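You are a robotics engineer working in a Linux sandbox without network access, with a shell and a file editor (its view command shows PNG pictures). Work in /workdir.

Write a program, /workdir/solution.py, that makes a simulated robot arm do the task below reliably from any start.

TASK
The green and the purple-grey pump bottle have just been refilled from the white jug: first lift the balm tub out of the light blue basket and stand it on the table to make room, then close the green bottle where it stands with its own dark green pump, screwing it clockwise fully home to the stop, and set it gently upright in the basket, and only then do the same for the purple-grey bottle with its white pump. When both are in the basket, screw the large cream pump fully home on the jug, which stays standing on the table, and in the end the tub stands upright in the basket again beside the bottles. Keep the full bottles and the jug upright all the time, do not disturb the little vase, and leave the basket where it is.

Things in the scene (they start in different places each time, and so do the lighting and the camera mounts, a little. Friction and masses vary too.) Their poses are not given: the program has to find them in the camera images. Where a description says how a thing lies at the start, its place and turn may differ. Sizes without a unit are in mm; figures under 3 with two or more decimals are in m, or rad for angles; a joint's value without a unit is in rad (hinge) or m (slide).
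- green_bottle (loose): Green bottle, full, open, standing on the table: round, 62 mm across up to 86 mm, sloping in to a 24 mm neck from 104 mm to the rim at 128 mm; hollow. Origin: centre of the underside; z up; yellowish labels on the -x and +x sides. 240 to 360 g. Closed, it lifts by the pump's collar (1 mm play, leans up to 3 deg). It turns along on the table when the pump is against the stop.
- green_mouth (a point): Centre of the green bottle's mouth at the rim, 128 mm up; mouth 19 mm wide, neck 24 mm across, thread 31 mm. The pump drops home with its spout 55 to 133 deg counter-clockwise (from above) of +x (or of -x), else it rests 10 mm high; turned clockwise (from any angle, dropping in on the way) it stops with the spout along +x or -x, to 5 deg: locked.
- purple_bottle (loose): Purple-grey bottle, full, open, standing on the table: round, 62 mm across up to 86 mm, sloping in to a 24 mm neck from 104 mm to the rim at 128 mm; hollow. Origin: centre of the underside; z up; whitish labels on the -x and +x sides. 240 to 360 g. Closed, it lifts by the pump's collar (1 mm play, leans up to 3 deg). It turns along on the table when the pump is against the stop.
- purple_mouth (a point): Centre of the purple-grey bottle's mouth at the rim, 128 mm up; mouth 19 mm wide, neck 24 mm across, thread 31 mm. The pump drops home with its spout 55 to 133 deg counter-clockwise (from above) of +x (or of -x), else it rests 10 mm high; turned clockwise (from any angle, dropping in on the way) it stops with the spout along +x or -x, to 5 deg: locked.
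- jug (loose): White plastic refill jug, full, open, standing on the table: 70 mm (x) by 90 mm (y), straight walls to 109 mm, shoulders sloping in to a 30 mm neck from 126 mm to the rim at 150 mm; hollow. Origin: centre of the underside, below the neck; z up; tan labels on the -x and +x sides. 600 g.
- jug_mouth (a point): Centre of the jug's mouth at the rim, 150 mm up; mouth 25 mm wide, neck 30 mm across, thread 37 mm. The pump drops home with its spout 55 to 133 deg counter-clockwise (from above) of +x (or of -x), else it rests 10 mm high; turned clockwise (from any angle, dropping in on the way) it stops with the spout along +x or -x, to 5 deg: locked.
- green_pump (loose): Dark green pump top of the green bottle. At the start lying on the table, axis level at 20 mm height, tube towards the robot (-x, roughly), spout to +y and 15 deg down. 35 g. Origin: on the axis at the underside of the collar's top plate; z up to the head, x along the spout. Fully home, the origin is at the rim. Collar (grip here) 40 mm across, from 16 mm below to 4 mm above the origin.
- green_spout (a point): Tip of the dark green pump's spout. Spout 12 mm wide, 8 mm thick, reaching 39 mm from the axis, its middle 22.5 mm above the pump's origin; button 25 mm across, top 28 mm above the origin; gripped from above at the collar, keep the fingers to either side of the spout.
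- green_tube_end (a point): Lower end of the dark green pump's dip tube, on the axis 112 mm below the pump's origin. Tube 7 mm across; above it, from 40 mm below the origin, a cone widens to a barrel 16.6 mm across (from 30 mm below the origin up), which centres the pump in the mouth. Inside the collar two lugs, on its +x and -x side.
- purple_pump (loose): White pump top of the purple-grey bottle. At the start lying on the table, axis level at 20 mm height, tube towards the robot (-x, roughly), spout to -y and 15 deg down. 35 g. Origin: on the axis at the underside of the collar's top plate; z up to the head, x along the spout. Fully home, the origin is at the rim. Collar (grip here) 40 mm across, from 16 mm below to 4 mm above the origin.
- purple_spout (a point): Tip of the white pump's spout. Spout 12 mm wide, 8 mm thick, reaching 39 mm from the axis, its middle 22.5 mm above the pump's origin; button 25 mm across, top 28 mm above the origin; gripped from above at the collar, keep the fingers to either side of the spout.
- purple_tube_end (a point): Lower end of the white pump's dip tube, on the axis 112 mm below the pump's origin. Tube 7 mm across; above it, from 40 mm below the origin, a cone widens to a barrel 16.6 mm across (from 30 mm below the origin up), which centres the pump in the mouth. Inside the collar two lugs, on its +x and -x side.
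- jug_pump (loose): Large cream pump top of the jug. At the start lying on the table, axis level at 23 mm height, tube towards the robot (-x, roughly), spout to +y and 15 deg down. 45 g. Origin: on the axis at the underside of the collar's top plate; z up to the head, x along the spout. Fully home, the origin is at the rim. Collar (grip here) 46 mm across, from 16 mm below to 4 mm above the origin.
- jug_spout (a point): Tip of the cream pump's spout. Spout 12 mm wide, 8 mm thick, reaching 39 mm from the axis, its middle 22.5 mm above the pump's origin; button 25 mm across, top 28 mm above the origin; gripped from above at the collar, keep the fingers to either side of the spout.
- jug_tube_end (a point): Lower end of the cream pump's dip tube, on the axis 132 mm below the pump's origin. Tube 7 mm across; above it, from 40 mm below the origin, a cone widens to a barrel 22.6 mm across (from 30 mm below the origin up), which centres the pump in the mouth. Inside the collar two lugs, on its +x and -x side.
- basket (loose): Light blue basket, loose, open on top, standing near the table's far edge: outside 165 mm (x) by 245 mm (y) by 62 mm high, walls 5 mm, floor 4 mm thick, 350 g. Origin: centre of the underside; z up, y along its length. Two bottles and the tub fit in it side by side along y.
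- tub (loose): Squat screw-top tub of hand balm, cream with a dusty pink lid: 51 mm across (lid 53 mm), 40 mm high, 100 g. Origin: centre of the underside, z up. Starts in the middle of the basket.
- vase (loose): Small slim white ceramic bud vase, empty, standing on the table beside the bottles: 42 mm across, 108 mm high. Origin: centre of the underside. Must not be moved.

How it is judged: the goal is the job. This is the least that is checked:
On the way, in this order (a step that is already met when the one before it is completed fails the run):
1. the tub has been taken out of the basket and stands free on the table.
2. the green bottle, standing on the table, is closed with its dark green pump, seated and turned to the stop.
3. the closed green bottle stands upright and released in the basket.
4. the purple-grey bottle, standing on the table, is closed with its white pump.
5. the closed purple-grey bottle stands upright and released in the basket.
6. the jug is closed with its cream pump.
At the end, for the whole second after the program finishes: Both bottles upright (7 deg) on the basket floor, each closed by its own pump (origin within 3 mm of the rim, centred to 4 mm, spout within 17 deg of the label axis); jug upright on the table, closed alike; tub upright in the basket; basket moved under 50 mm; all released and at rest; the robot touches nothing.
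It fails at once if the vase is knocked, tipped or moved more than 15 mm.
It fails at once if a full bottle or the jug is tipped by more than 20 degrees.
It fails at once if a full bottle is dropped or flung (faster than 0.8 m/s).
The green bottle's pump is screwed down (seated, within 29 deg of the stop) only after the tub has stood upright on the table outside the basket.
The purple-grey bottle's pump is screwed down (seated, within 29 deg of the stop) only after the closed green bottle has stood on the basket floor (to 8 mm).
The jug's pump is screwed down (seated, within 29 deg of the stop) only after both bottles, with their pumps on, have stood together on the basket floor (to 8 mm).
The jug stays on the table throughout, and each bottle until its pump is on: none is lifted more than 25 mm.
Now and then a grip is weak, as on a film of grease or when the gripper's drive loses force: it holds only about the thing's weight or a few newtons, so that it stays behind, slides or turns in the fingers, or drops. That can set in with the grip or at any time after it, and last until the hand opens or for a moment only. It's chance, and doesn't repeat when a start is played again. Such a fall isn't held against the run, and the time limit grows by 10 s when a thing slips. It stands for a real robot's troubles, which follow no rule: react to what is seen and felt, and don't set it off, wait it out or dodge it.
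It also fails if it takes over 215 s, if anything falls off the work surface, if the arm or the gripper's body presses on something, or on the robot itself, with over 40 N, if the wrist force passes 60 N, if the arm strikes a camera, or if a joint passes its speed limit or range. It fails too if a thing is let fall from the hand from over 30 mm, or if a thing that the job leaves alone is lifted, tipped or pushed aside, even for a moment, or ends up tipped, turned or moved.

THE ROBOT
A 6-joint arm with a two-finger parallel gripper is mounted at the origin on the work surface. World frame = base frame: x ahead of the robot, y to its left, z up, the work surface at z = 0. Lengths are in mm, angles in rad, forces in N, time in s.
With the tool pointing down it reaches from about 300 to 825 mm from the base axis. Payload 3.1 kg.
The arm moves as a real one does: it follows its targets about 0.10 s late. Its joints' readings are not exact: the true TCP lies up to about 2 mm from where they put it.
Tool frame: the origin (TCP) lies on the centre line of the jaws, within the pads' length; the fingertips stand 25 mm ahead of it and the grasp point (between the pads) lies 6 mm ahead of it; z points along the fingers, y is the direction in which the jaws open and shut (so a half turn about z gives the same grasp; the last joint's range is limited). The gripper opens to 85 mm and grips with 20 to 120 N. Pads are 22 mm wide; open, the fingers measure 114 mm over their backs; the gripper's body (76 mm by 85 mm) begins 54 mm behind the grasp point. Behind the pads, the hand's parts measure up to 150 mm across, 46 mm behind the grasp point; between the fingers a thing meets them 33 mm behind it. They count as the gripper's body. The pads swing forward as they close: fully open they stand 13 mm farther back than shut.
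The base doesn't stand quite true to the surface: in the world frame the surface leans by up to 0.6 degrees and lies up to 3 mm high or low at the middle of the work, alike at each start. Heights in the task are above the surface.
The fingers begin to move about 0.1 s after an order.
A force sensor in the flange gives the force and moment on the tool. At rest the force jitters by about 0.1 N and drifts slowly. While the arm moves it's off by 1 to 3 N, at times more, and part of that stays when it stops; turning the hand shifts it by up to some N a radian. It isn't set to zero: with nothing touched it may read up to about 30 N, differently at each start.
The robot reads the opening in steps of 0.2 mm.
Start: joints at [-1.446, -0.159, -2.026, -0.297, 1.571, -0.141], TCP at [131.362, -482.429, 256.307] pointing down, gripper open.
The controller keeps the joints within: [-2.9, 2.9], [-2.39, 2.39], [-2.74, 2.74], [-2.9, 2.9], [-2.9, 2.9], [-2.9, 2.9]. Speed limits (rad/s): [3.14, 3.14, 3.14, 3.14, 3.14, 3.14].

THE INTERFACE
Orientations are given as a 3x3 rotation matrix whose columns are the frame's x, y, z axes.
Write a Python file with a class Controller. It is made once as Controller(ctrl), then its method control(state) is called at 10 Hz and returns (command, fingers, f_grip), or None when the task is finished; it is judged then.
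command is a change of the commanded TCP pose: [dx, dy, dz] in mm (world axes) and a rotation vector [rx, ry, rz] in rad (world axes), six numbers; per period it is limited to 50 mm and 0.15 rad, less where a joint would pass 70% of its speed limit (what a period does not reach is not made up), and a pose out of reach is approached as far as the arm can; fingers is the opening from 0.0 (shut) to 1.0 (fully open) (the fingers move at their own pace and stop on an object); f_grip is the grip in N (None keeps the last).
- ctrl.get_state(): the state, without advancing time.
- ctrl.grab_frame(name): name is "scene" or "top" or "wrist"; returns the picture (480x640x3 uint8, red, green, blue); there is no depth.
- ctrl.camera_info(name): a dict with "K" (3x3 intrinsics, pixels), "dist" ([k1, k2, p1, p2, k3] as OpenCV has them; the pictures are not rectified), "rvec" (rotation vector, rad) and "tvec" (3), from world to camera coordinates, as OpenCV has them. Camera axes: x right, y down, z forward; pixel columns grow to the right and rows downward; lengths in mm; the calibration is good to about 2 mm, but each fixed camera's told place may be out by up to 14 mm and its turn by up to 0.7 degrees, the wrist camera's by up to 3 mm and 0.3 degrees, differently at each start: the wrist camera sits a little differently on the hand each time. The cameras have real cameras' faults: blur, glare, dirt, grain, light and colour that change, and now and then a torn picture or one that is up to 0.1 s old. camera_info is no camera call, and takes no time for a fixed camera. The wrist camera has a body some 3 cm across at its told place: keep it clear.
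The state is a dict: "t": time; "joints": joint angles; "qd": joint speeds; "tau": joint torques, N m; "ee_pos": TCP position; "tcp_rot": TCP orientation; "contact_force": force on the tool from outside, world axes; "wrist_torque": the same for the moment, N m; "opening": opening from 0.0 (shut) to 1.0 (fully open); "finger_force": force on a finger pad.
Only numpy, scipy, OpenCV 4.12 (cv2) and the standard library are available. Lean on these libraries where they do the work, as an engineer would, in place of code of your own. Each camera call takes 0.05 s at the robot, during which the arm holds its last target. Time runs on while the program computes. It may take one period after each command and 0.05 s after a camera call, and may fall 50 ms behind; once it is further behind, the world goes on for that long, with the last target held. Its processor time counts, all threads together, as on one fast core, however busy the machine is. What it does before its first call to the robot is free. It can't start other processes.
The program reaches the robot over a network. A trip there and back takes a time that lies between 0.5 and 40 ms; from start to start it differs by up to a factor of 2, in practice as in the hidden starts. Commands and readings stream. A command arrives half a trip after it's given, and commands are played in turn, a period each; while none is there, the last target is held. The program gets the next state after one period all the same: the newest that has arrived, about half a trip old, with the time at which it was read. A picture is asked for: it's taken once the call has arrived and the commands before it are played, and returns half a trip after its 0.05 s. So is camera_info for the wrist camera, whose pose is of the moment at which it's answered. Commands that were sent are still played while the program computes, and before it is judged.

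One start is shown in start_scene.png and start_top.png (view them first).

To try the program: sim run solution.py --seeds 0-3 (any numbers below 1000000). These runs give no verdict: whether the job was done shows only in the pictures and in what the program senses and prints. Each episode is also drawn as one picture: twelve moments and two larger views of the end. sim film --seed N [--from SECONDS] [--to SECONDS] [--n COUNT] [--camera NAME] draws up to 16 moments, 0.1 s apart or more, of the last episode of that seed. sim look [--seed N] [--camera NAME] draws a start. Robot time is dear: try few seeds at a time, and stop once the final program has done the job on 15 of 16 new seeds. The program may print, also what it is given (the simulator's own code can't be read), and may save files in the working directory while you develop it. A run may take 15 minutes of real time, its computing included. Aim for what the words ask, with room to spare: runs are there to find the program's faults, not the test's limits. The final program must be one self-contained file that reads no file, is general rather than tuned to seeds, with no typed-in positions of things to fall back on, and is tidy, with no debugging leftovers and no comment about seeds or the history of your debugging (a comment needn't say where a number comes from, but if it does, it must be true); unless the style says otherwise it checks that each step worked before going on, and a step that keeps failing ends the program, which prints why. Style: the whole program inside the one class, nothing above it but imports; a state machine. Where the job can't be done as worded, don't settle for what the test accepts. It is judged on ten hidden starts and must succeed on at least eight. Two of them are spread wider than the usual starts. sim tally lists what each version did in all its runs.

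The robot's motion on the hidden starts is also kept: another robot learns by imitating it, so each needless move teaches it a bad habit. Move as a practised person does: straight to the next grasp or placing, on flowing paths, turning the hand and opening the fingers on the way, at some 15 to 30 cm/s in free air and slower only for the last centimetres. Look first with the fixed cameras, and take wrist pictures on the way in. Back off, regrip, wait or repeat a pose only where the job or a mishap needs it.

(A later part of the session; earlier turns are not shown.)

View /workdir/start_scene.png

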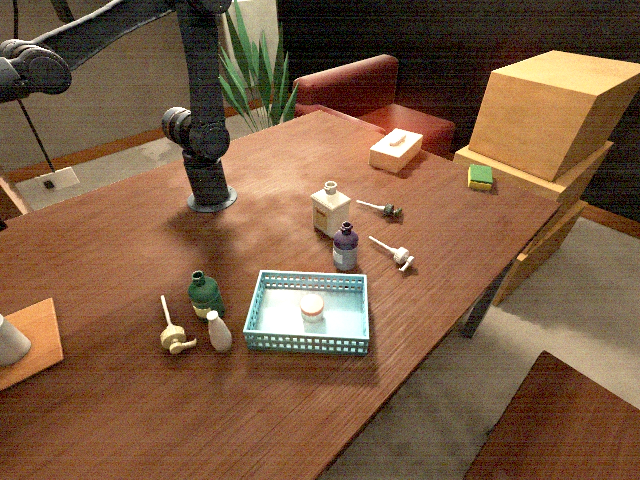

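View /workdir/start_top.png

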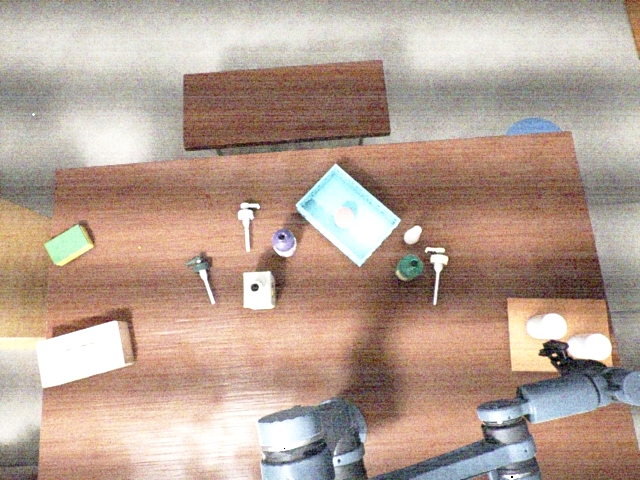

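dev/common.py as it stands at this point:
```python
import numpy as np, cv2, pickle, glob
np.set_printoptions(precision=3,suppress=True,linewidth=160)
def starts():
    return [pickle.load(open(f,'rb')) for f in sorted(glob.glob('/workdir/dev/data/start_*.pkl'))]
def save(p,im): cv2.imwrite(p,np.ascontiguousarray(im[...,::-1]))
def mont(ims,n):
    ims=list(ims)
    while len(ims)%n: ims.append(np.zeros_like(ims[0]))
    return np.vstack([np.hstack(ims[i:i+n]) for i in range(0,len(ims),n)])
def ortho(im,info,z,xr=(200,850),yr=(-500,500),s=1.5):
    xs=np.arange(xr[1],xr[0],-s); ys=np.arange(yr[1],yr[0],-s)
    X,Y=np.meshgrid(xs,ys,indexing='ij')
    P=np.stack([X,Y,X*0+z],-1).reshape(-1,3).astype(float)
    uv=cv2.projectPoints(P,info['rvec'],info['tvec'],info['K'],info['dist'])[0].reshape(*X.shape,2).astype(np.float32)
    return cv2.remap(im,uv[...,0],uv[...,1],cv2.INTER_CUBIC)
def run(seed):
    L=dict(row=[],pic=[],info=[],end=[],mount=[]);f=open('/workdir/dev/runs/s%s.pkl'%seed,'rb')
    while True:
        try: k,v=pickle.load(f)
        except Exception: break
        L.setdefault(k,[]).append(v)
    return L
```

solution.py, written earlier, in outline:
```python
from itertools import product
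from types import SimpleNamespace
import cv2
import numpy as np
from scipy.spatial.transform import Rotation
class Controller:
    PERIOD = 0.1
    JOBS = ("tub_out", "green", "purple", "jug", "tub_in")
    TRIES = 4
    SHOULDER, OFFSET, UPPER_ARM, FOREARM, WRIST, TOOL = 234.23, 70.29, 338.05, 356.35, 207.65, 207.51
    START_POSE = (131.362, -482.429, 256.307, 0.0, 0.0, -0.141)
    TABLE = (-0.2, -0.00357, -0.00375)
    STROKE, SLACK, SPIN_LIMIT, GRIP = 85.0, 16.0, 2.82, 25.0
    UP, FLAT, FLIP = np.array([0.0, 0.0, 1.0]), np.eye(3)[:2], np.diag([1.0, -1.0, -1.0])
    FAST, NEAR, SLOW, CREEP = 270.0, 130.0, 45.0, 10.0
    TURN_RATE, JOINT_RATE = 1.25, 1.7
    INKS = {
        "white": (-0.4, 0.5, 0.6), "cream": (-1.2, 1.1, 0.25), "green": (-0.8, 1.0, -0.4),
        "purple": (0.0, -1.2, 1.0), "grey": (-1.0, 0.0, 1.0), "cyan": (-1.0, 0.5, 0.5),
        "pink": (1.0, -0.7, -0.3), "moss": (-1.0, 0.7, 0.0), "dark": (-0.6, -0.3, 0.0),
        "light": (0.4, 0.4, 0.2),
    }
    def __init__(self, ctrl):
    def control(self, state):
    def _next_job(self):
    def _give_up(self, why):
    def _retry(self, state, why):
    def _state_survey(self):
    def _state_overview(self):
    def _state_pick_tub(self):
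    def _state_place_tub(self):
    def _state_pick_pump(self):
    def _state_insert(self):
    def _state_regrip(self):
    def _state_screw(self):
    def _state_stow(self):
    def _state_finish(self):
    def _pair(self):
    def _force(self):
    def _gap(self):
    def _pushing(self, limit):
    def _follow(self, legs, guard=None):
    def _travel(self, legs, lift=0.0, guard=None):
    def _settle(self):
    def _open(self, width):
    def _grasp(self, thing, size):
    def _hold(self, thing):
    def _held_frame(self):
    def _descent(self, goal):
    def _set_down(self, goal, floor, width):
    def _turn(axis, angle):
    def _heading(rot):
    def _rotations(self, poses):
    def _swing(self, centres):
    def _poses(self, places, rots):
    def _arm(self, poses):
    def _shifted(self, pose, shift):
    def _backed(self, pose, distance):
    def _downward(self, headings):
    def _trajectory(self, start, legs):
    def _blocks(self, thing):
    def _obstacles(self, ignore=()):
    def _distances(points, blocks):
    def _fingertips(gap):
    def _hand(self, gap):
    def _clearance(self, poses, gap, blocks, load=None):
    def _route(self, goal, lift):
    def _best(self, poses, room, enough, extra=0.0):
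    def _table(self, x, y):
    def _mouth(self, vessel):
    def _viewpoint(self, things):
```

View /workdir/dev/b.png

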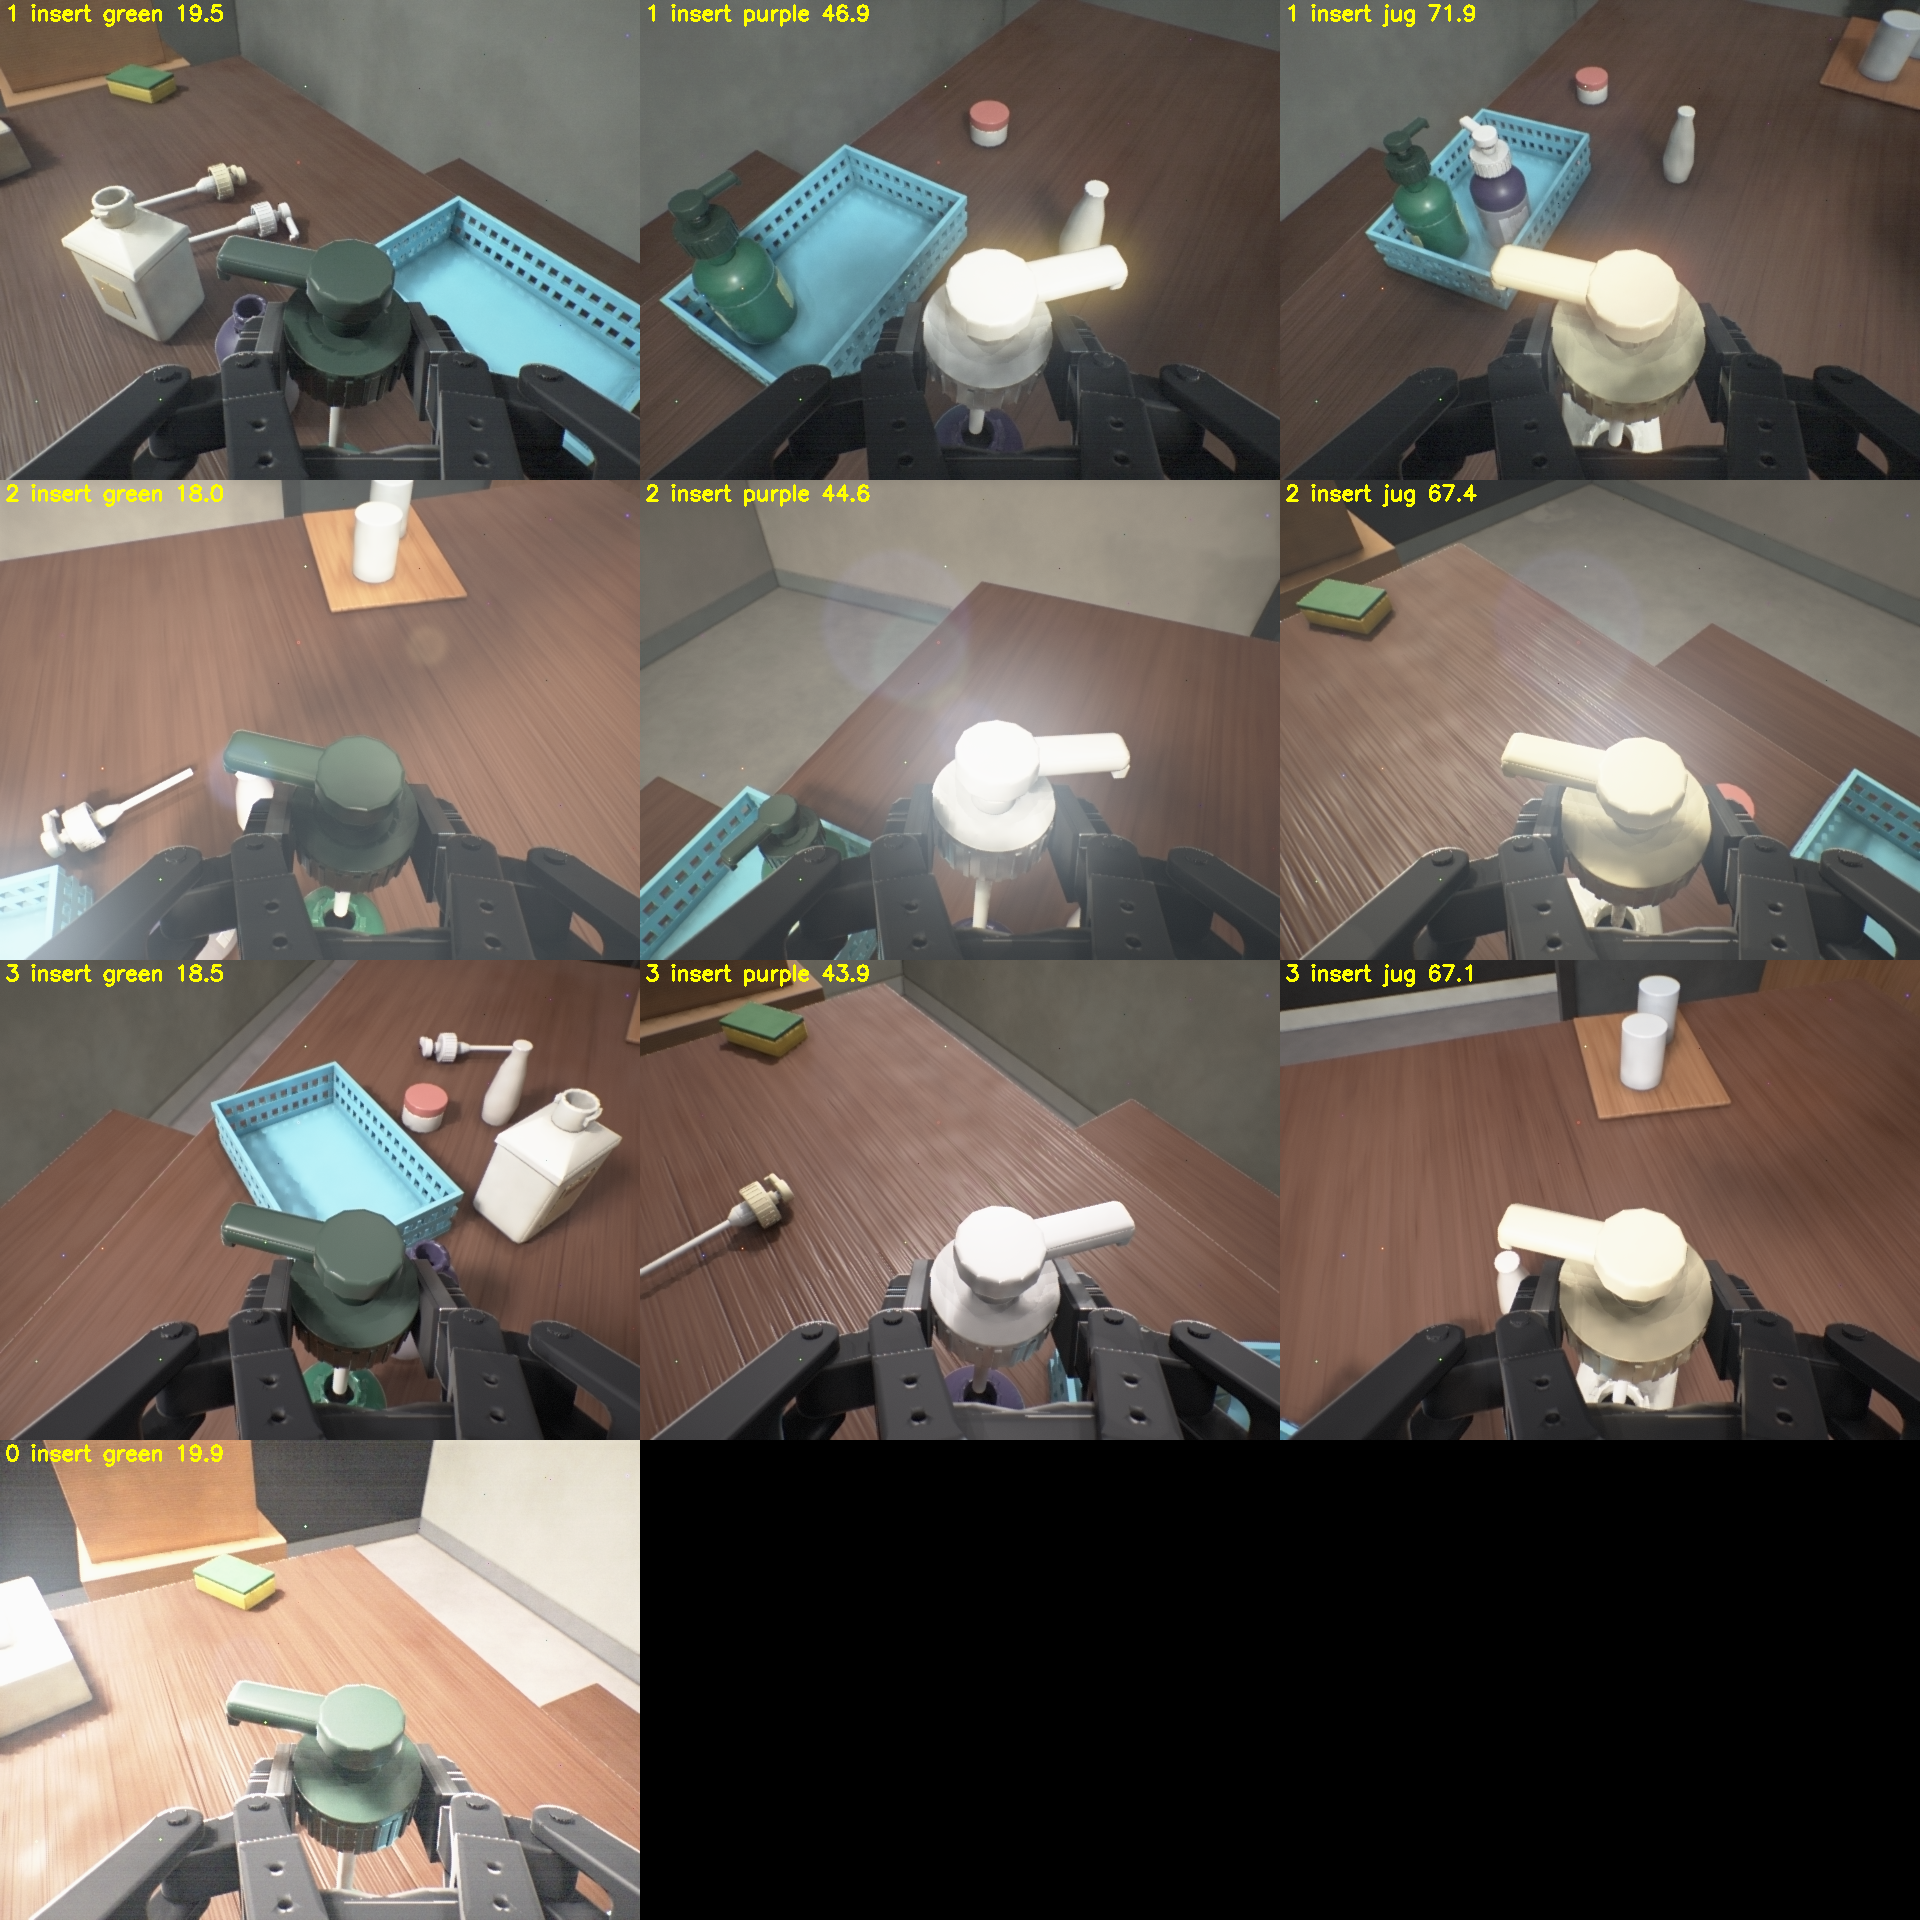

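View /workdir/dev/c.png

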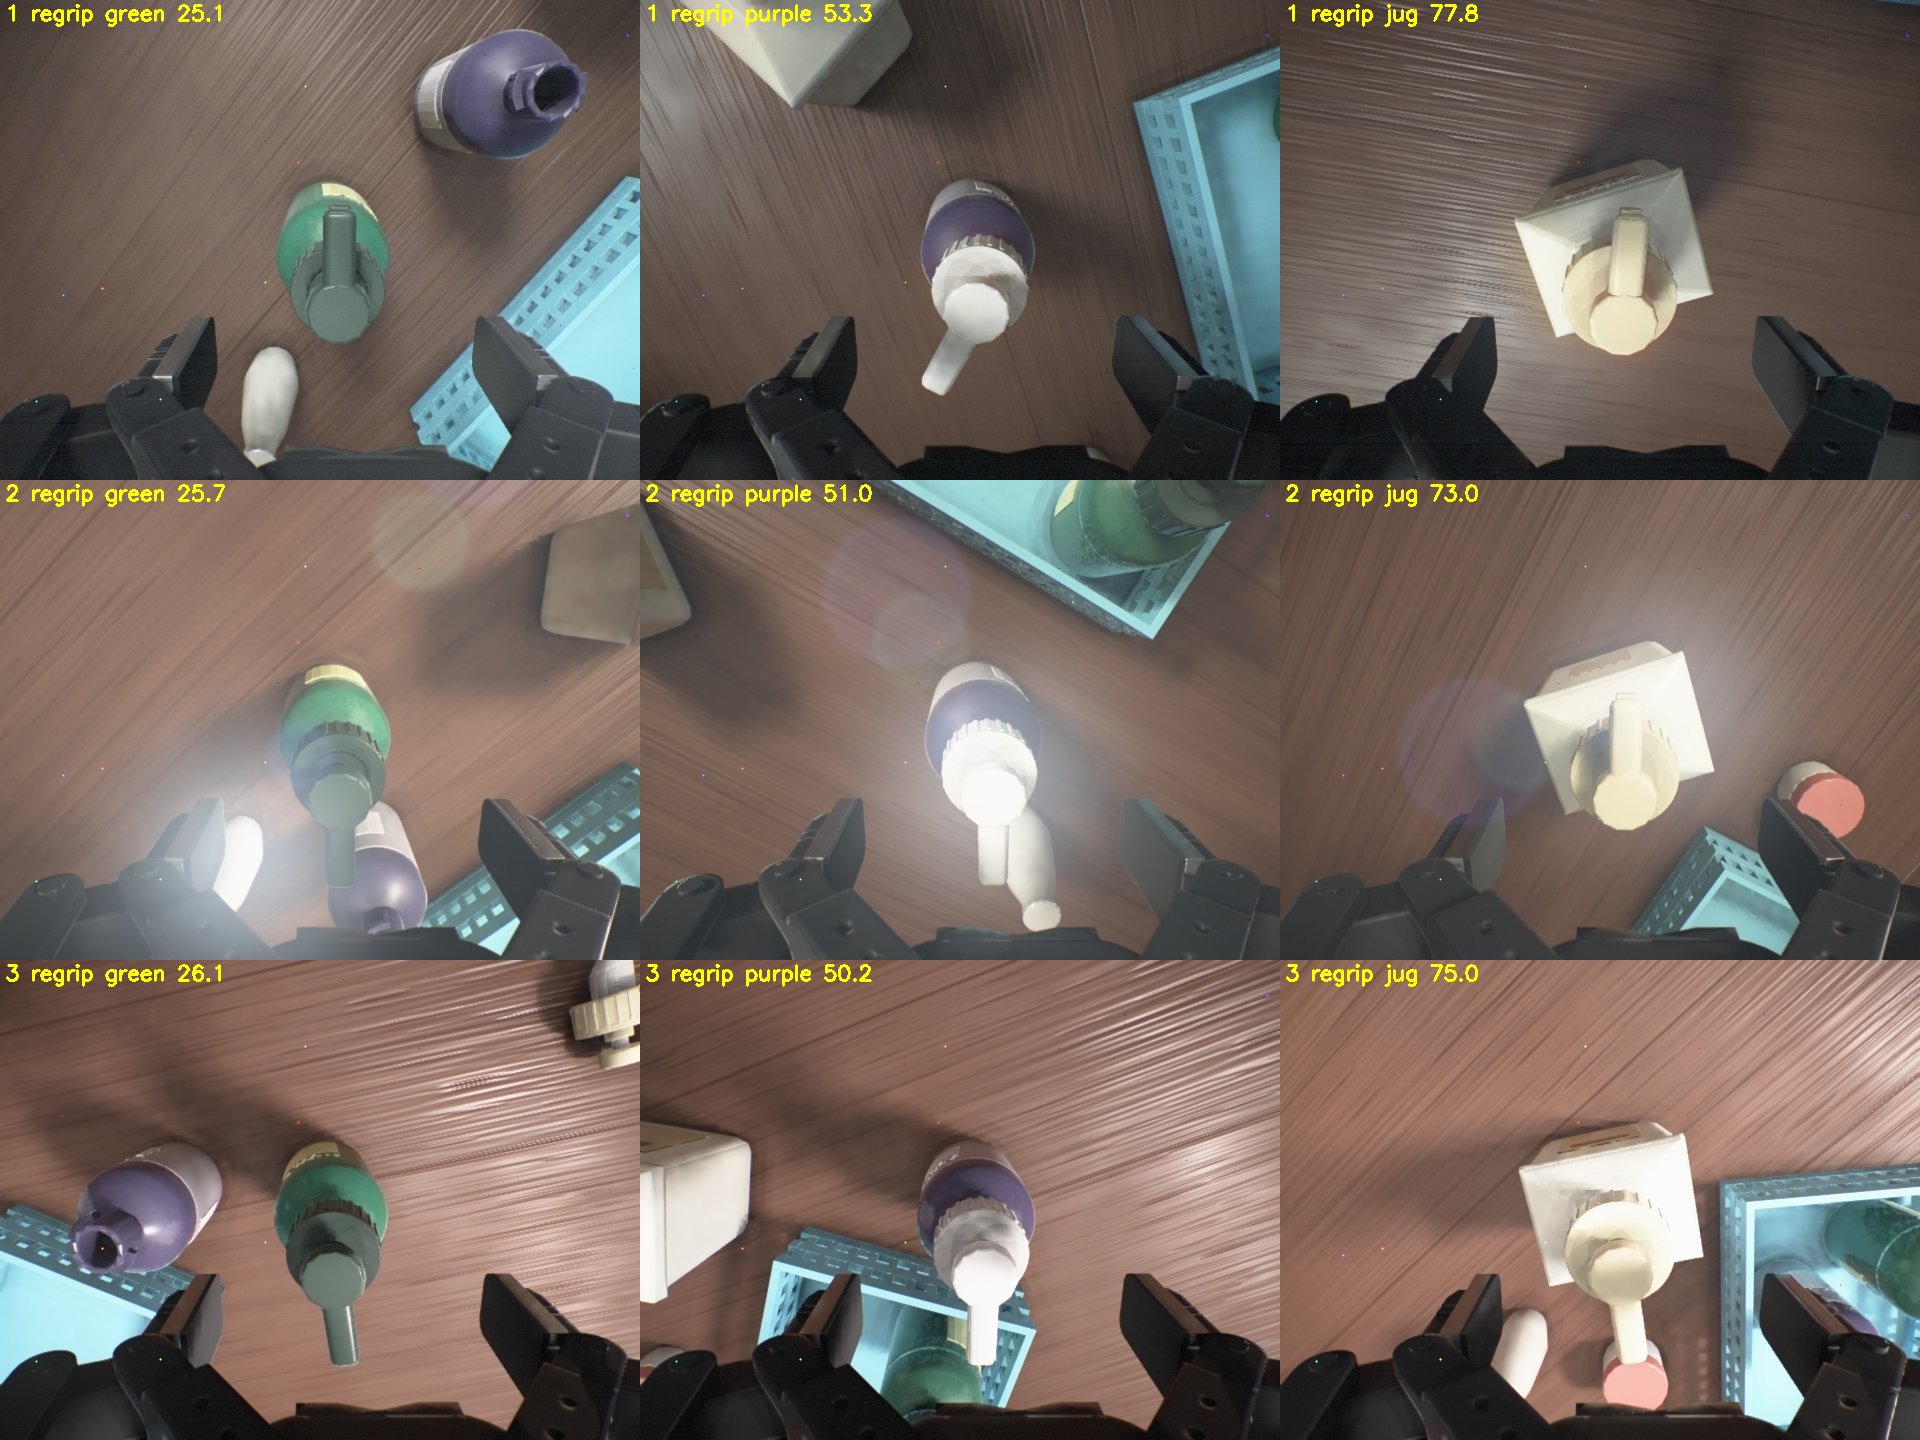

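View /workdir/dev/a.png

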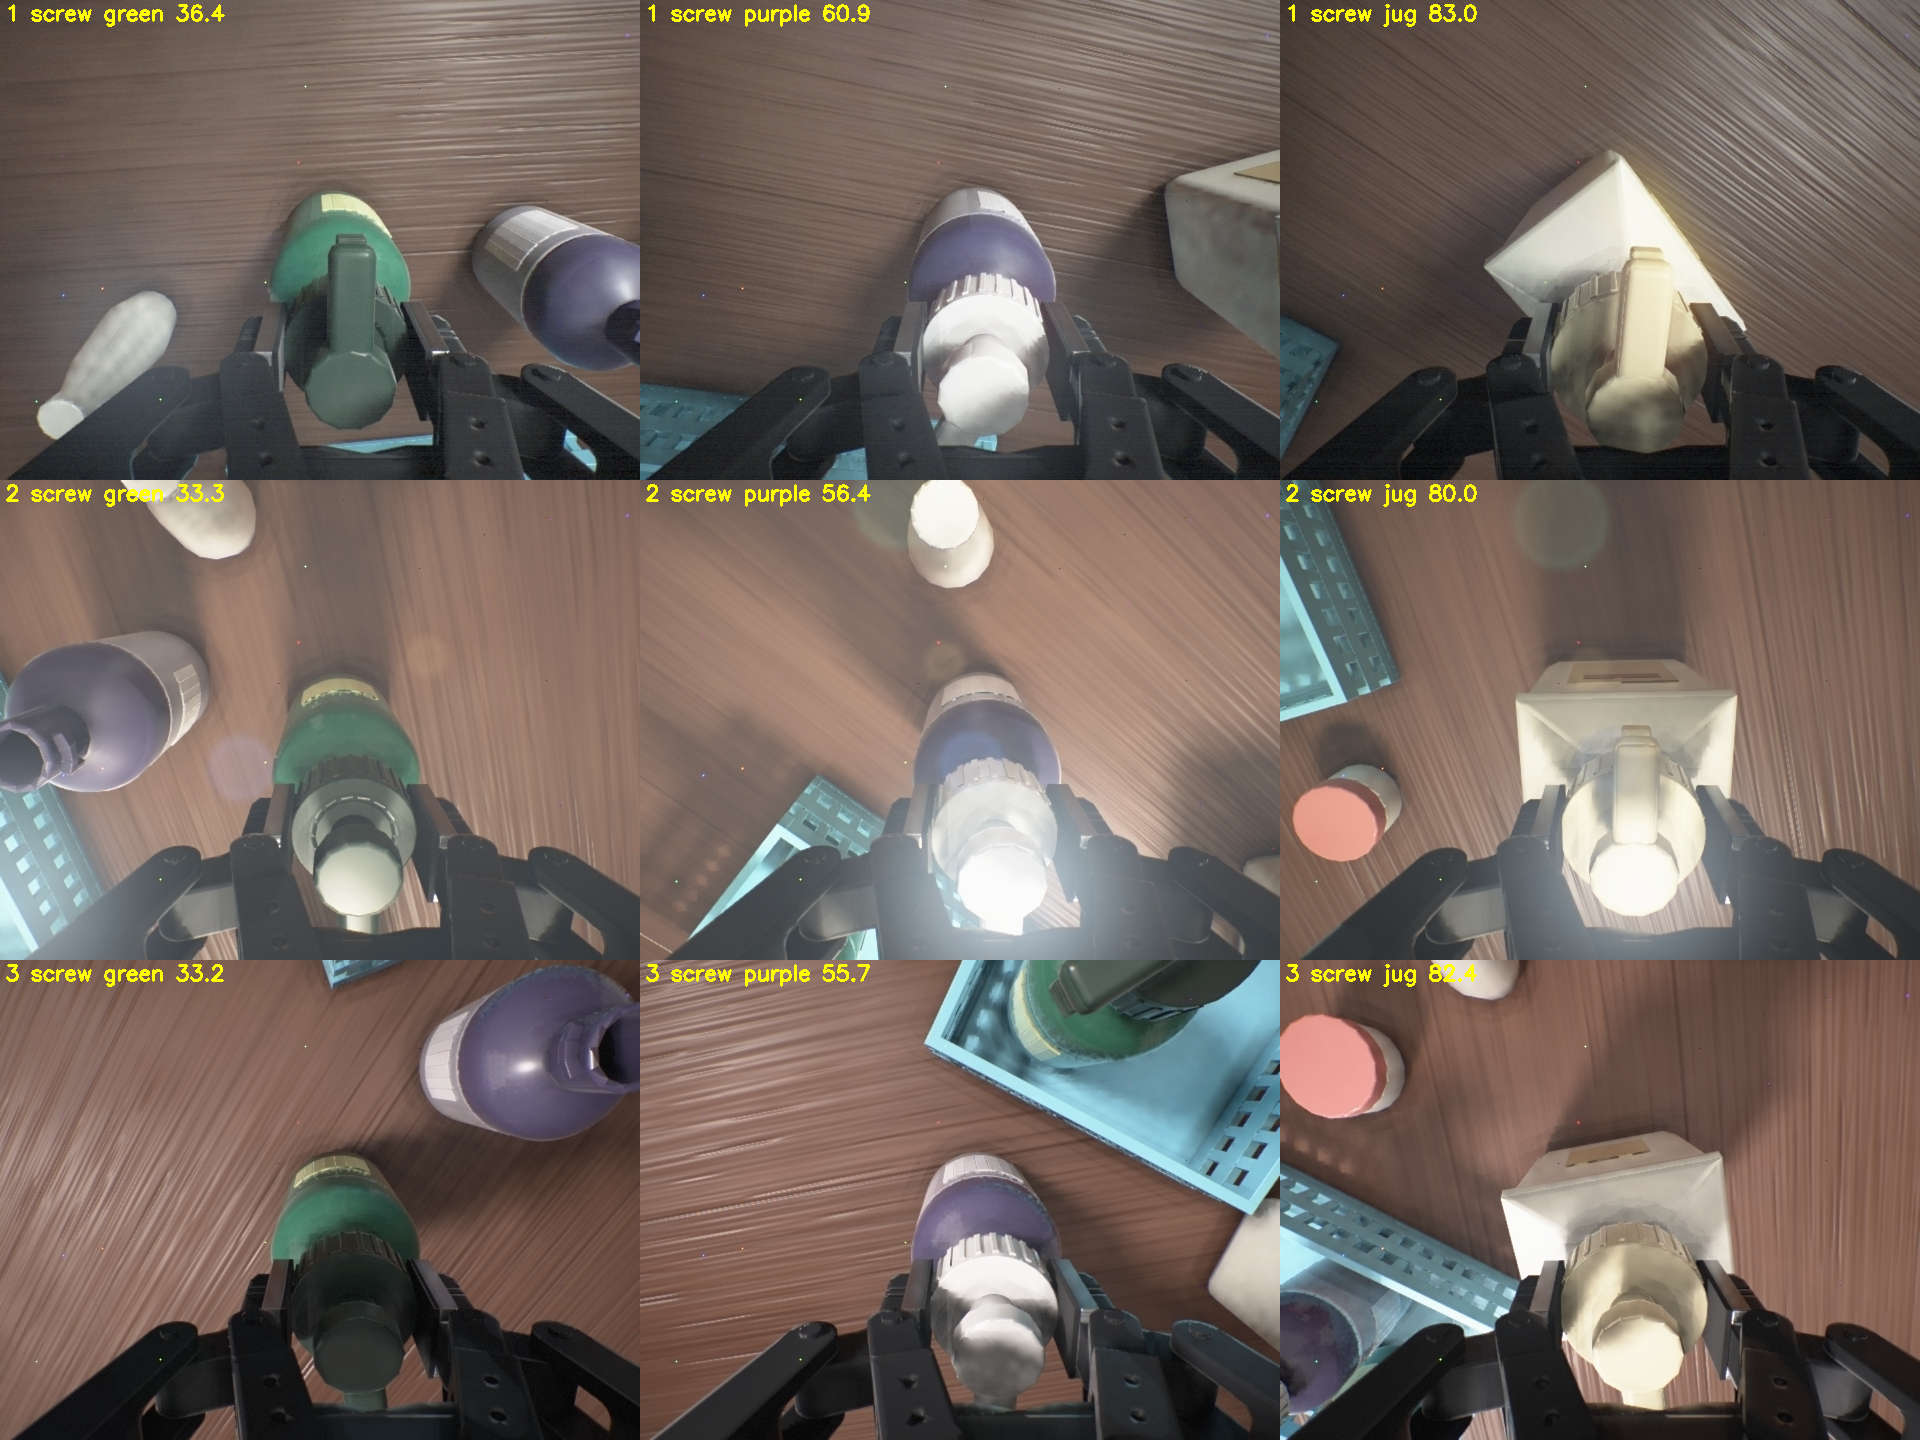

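```bash
cd /workdir/dev; cat > off.py <<'E'
import sys; sys.path.insert(0,'/workdir')
from common import *
from solution import Controller
from types import SimpleNamespace as NS
cv2.setNumThreads(1)
class Fake:
    def __init__(s,L): s.info=dict(L['info'])
    def camera_info(s,n): return s.info[n]
    def grab_frame(s,n): return s.p['im']
    def get_state(s): return s.p['st']
def load(seed):
    L=run(seed);c=Controller(Fake(L));c._camera('wrist');c.mount=L['mount'][0];return L,c
def at(c,p):
    c.ctrl.p=p;c.now=p['st']
    for k,d in p['things'].items():
        t=c.things[k]
        for a,v in d.items(): setattr(t,a,c.things[v] if a=='on' and v else v)
    c.held=p['held'] and NS(thing=c.things[p['held']['name']],rot=p['held']['rot'],pos=p['held']['pos'],gap=40)
    return c._wrist_view()
def rgb(v): return np.clip(np.exp(v.picture)-39.5,0,255).astype(np.uint8)
E
cat > t7.py <<'E'
from off import *
U=[]
for s in (0,1,2,3):
    L,c=load(s);W=[p for p in L['pic'] if p['name']=='wrist' and p['state']!='survey'];print('seed',s,c.mount.eye)
    last=W[-1]
    for n in('vase','jug','purple','green','jug_pump','purple_pump'):
        out=[]
        for i,p in enumerate(W):
            if n!='vase' and p['job'] in {'green':('purple','jug','tub_in',''),'purple':('jug','tub_in',''),'jug':('tub_in','')}[n.split('_')[0]]: continue
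            if p['job']==n.split('_')[0] and p['state'] in ('insert','screw')+(('regrip',) if '_' in n else ()): continue
            v=at(c,p);t=c.things[n]
            if c._in_sight(v,t)<(0.4 if p['state']=='regrip' and p['job']==n else .9): continue
            sc,pos,yaw=c._refine(v,t,16);d=c._frame(t)[1]-v.eye
            if sc>.45: out.append('%s %.2f %s d%d el%d'%(p['state'][:8],sc,pos.round(1),np.linalg.norm(d),np.degrees(np.arctan2(-d[2],np.hypot(*d[:2])))))
            if n in('green','purple') and sc>.45:
                a=np.radians(np.arange(0,360,1.));z=np.arange(100,0,-.7);P=c._frame(t,pos)[1]+np.stack([31*np.cos(a)+0*z[:,None],31*np.sin(a)+0*z[:,None],z[:,None]+0*a],-1)
                uv=c._pixels(v,P).astype(np.float32);im=cv2.remap(rgb(v),uv[...,0],uv[...,1],cv2.INTER_LINEAR)
                vis=((v.eye-P)[...,0]*np.cos(a)+(v.eye-P)[...,1]*np.sin(a))>0;im[~vis]=0
                cv2.putText(im,'%d %s %s'%(s,n,p['state']),(2,12),0,.45,(255,255,0));U.append(im)
        print(' ',n,' | '.join(out))
    for p in W:
        if p['state']=='insert':
            r=min(L['row'],key=lambda r:abs(r['st']['t']-p['st']['t']+.15));print('  track',p['st']['ee_pos']-r['pose'][:3],cv2.Rodrigues(p['st']['tcp_rot']@c._rotations([r['pose']])[0].T)[0].ravel())
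save('a.png',mont(U,5))
E
python3 t7.py
```

View /workdir/dev/a.png

```text
seed 0 [  70.305  -12.087 -117.331]
  vase 
  jug overview 0.47 [ 469.  -205.8] d535 el68
  purple overview 0.70 [ 478.5 -100.4] d508 el78
  green overview 0.78 [460.7 194. ] d551 el65
  jug_pump overview 0.59 [ 488.9 -299.5] d554 el58
  purple_pump 
  track [0.189 0.259 1.182] [-0.    -0.002  0.   ]
seed 1 [  69.805   -9.087 -117.331]
  vase insert 0.61 [ 463.9 -193. ] d486 el51 | insert 0.91 [ 463.4 -192.5] d625 el42
  jug overview 0.69 [388.4 200. ] d423 el70 | insert 0.58 [389.9 199. ] d500 el47
  purple overview 0.75 [434.6  47.6] d399 el86 | regrip 0.60 [435.1  46.6] d326 el72
  green overview 0.70 [421.5 -73.5] d423 el70
  jug_pump insert 0.76 [544.1 338.5] d613 el34
  purple_pump insert 0.76 [553.8 239.3] d545 el40 | pick_pum 0.51 [549.8 239.3] d240 el38
  track [-0.206 -0.094  0.255] [-0.002  0.     0.001]
  track [0.174 1.48  1.204] [ 0.004 -0.002  0.003]
  track [-1.231  1.656  2.316] [ 0.005 -0.003  0.003]
seed 2 [  70.804  -11.687 -118.33 ]
  vase overview 0.90 [ 461.9 -219.1] d480 el65 | screw 0.69 [ 462.9 -219.1] d254 el83
  jug overview 0.52 [489.3 103.3] d461 el72
  purple overview 0.73 [ 527.  -144.5] d454 el75
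  green overview 0.72 [428.8 -94.7] d451 el76
  jug_pump pick_pum 0.70 [551.2 306.1] d235 el38 | pick_pum 0.81 [551.2 306.1] d239 el38
  purple_pump pick_pum 0.81 [ 623.6 -252.6] d246 el45
  track [-0.17  -0.375  1.016] [ 0.002 -0.003 -0.002]
  track [ 0.255 -0.349  1.412] [-0.    -0.002 -0.   ]
  track [ 0.288 -1.72   1.237] [-0.    -0.002 -0.004]
seed 3 [  68.426  -11.399 -116.891]
  vase insert 0.86 [ 465.5 -244.1] d625 el37 | pick_tub 0.85 [ 464.5 -244.1] d284 el71
  jug overview 0.78 [ 412.  -102.1] d465 el70 | insert 0.54 [ 412.  -102.6] d524 el46
  purple overview 0.76 [484.5  81. ] d444 el80 | regrip 0.55 [486.  79.] d333 el68
  green overview 0.73 [505.  187.5] d472 el68
  jug_pump insert 0.76 [435.  383.9] d500 el45 | pick_pum 0.85 [433.5 382.4] d236 el38
  purple_pump insert 0.83 [ 565.6 -345.8] d701 el30 | pick_pum 0.88 [ 562.1 -346.3] d238 el38
  track [-0.607  1.541  1.796] [ 0.004 -0.002  0.002]
  track [0.    0.609 0.782] [-0.003 -0.001  0.001]
  track [-0.157  0.23   0.733] [ 0.001 -0.002 -0.   ]
```

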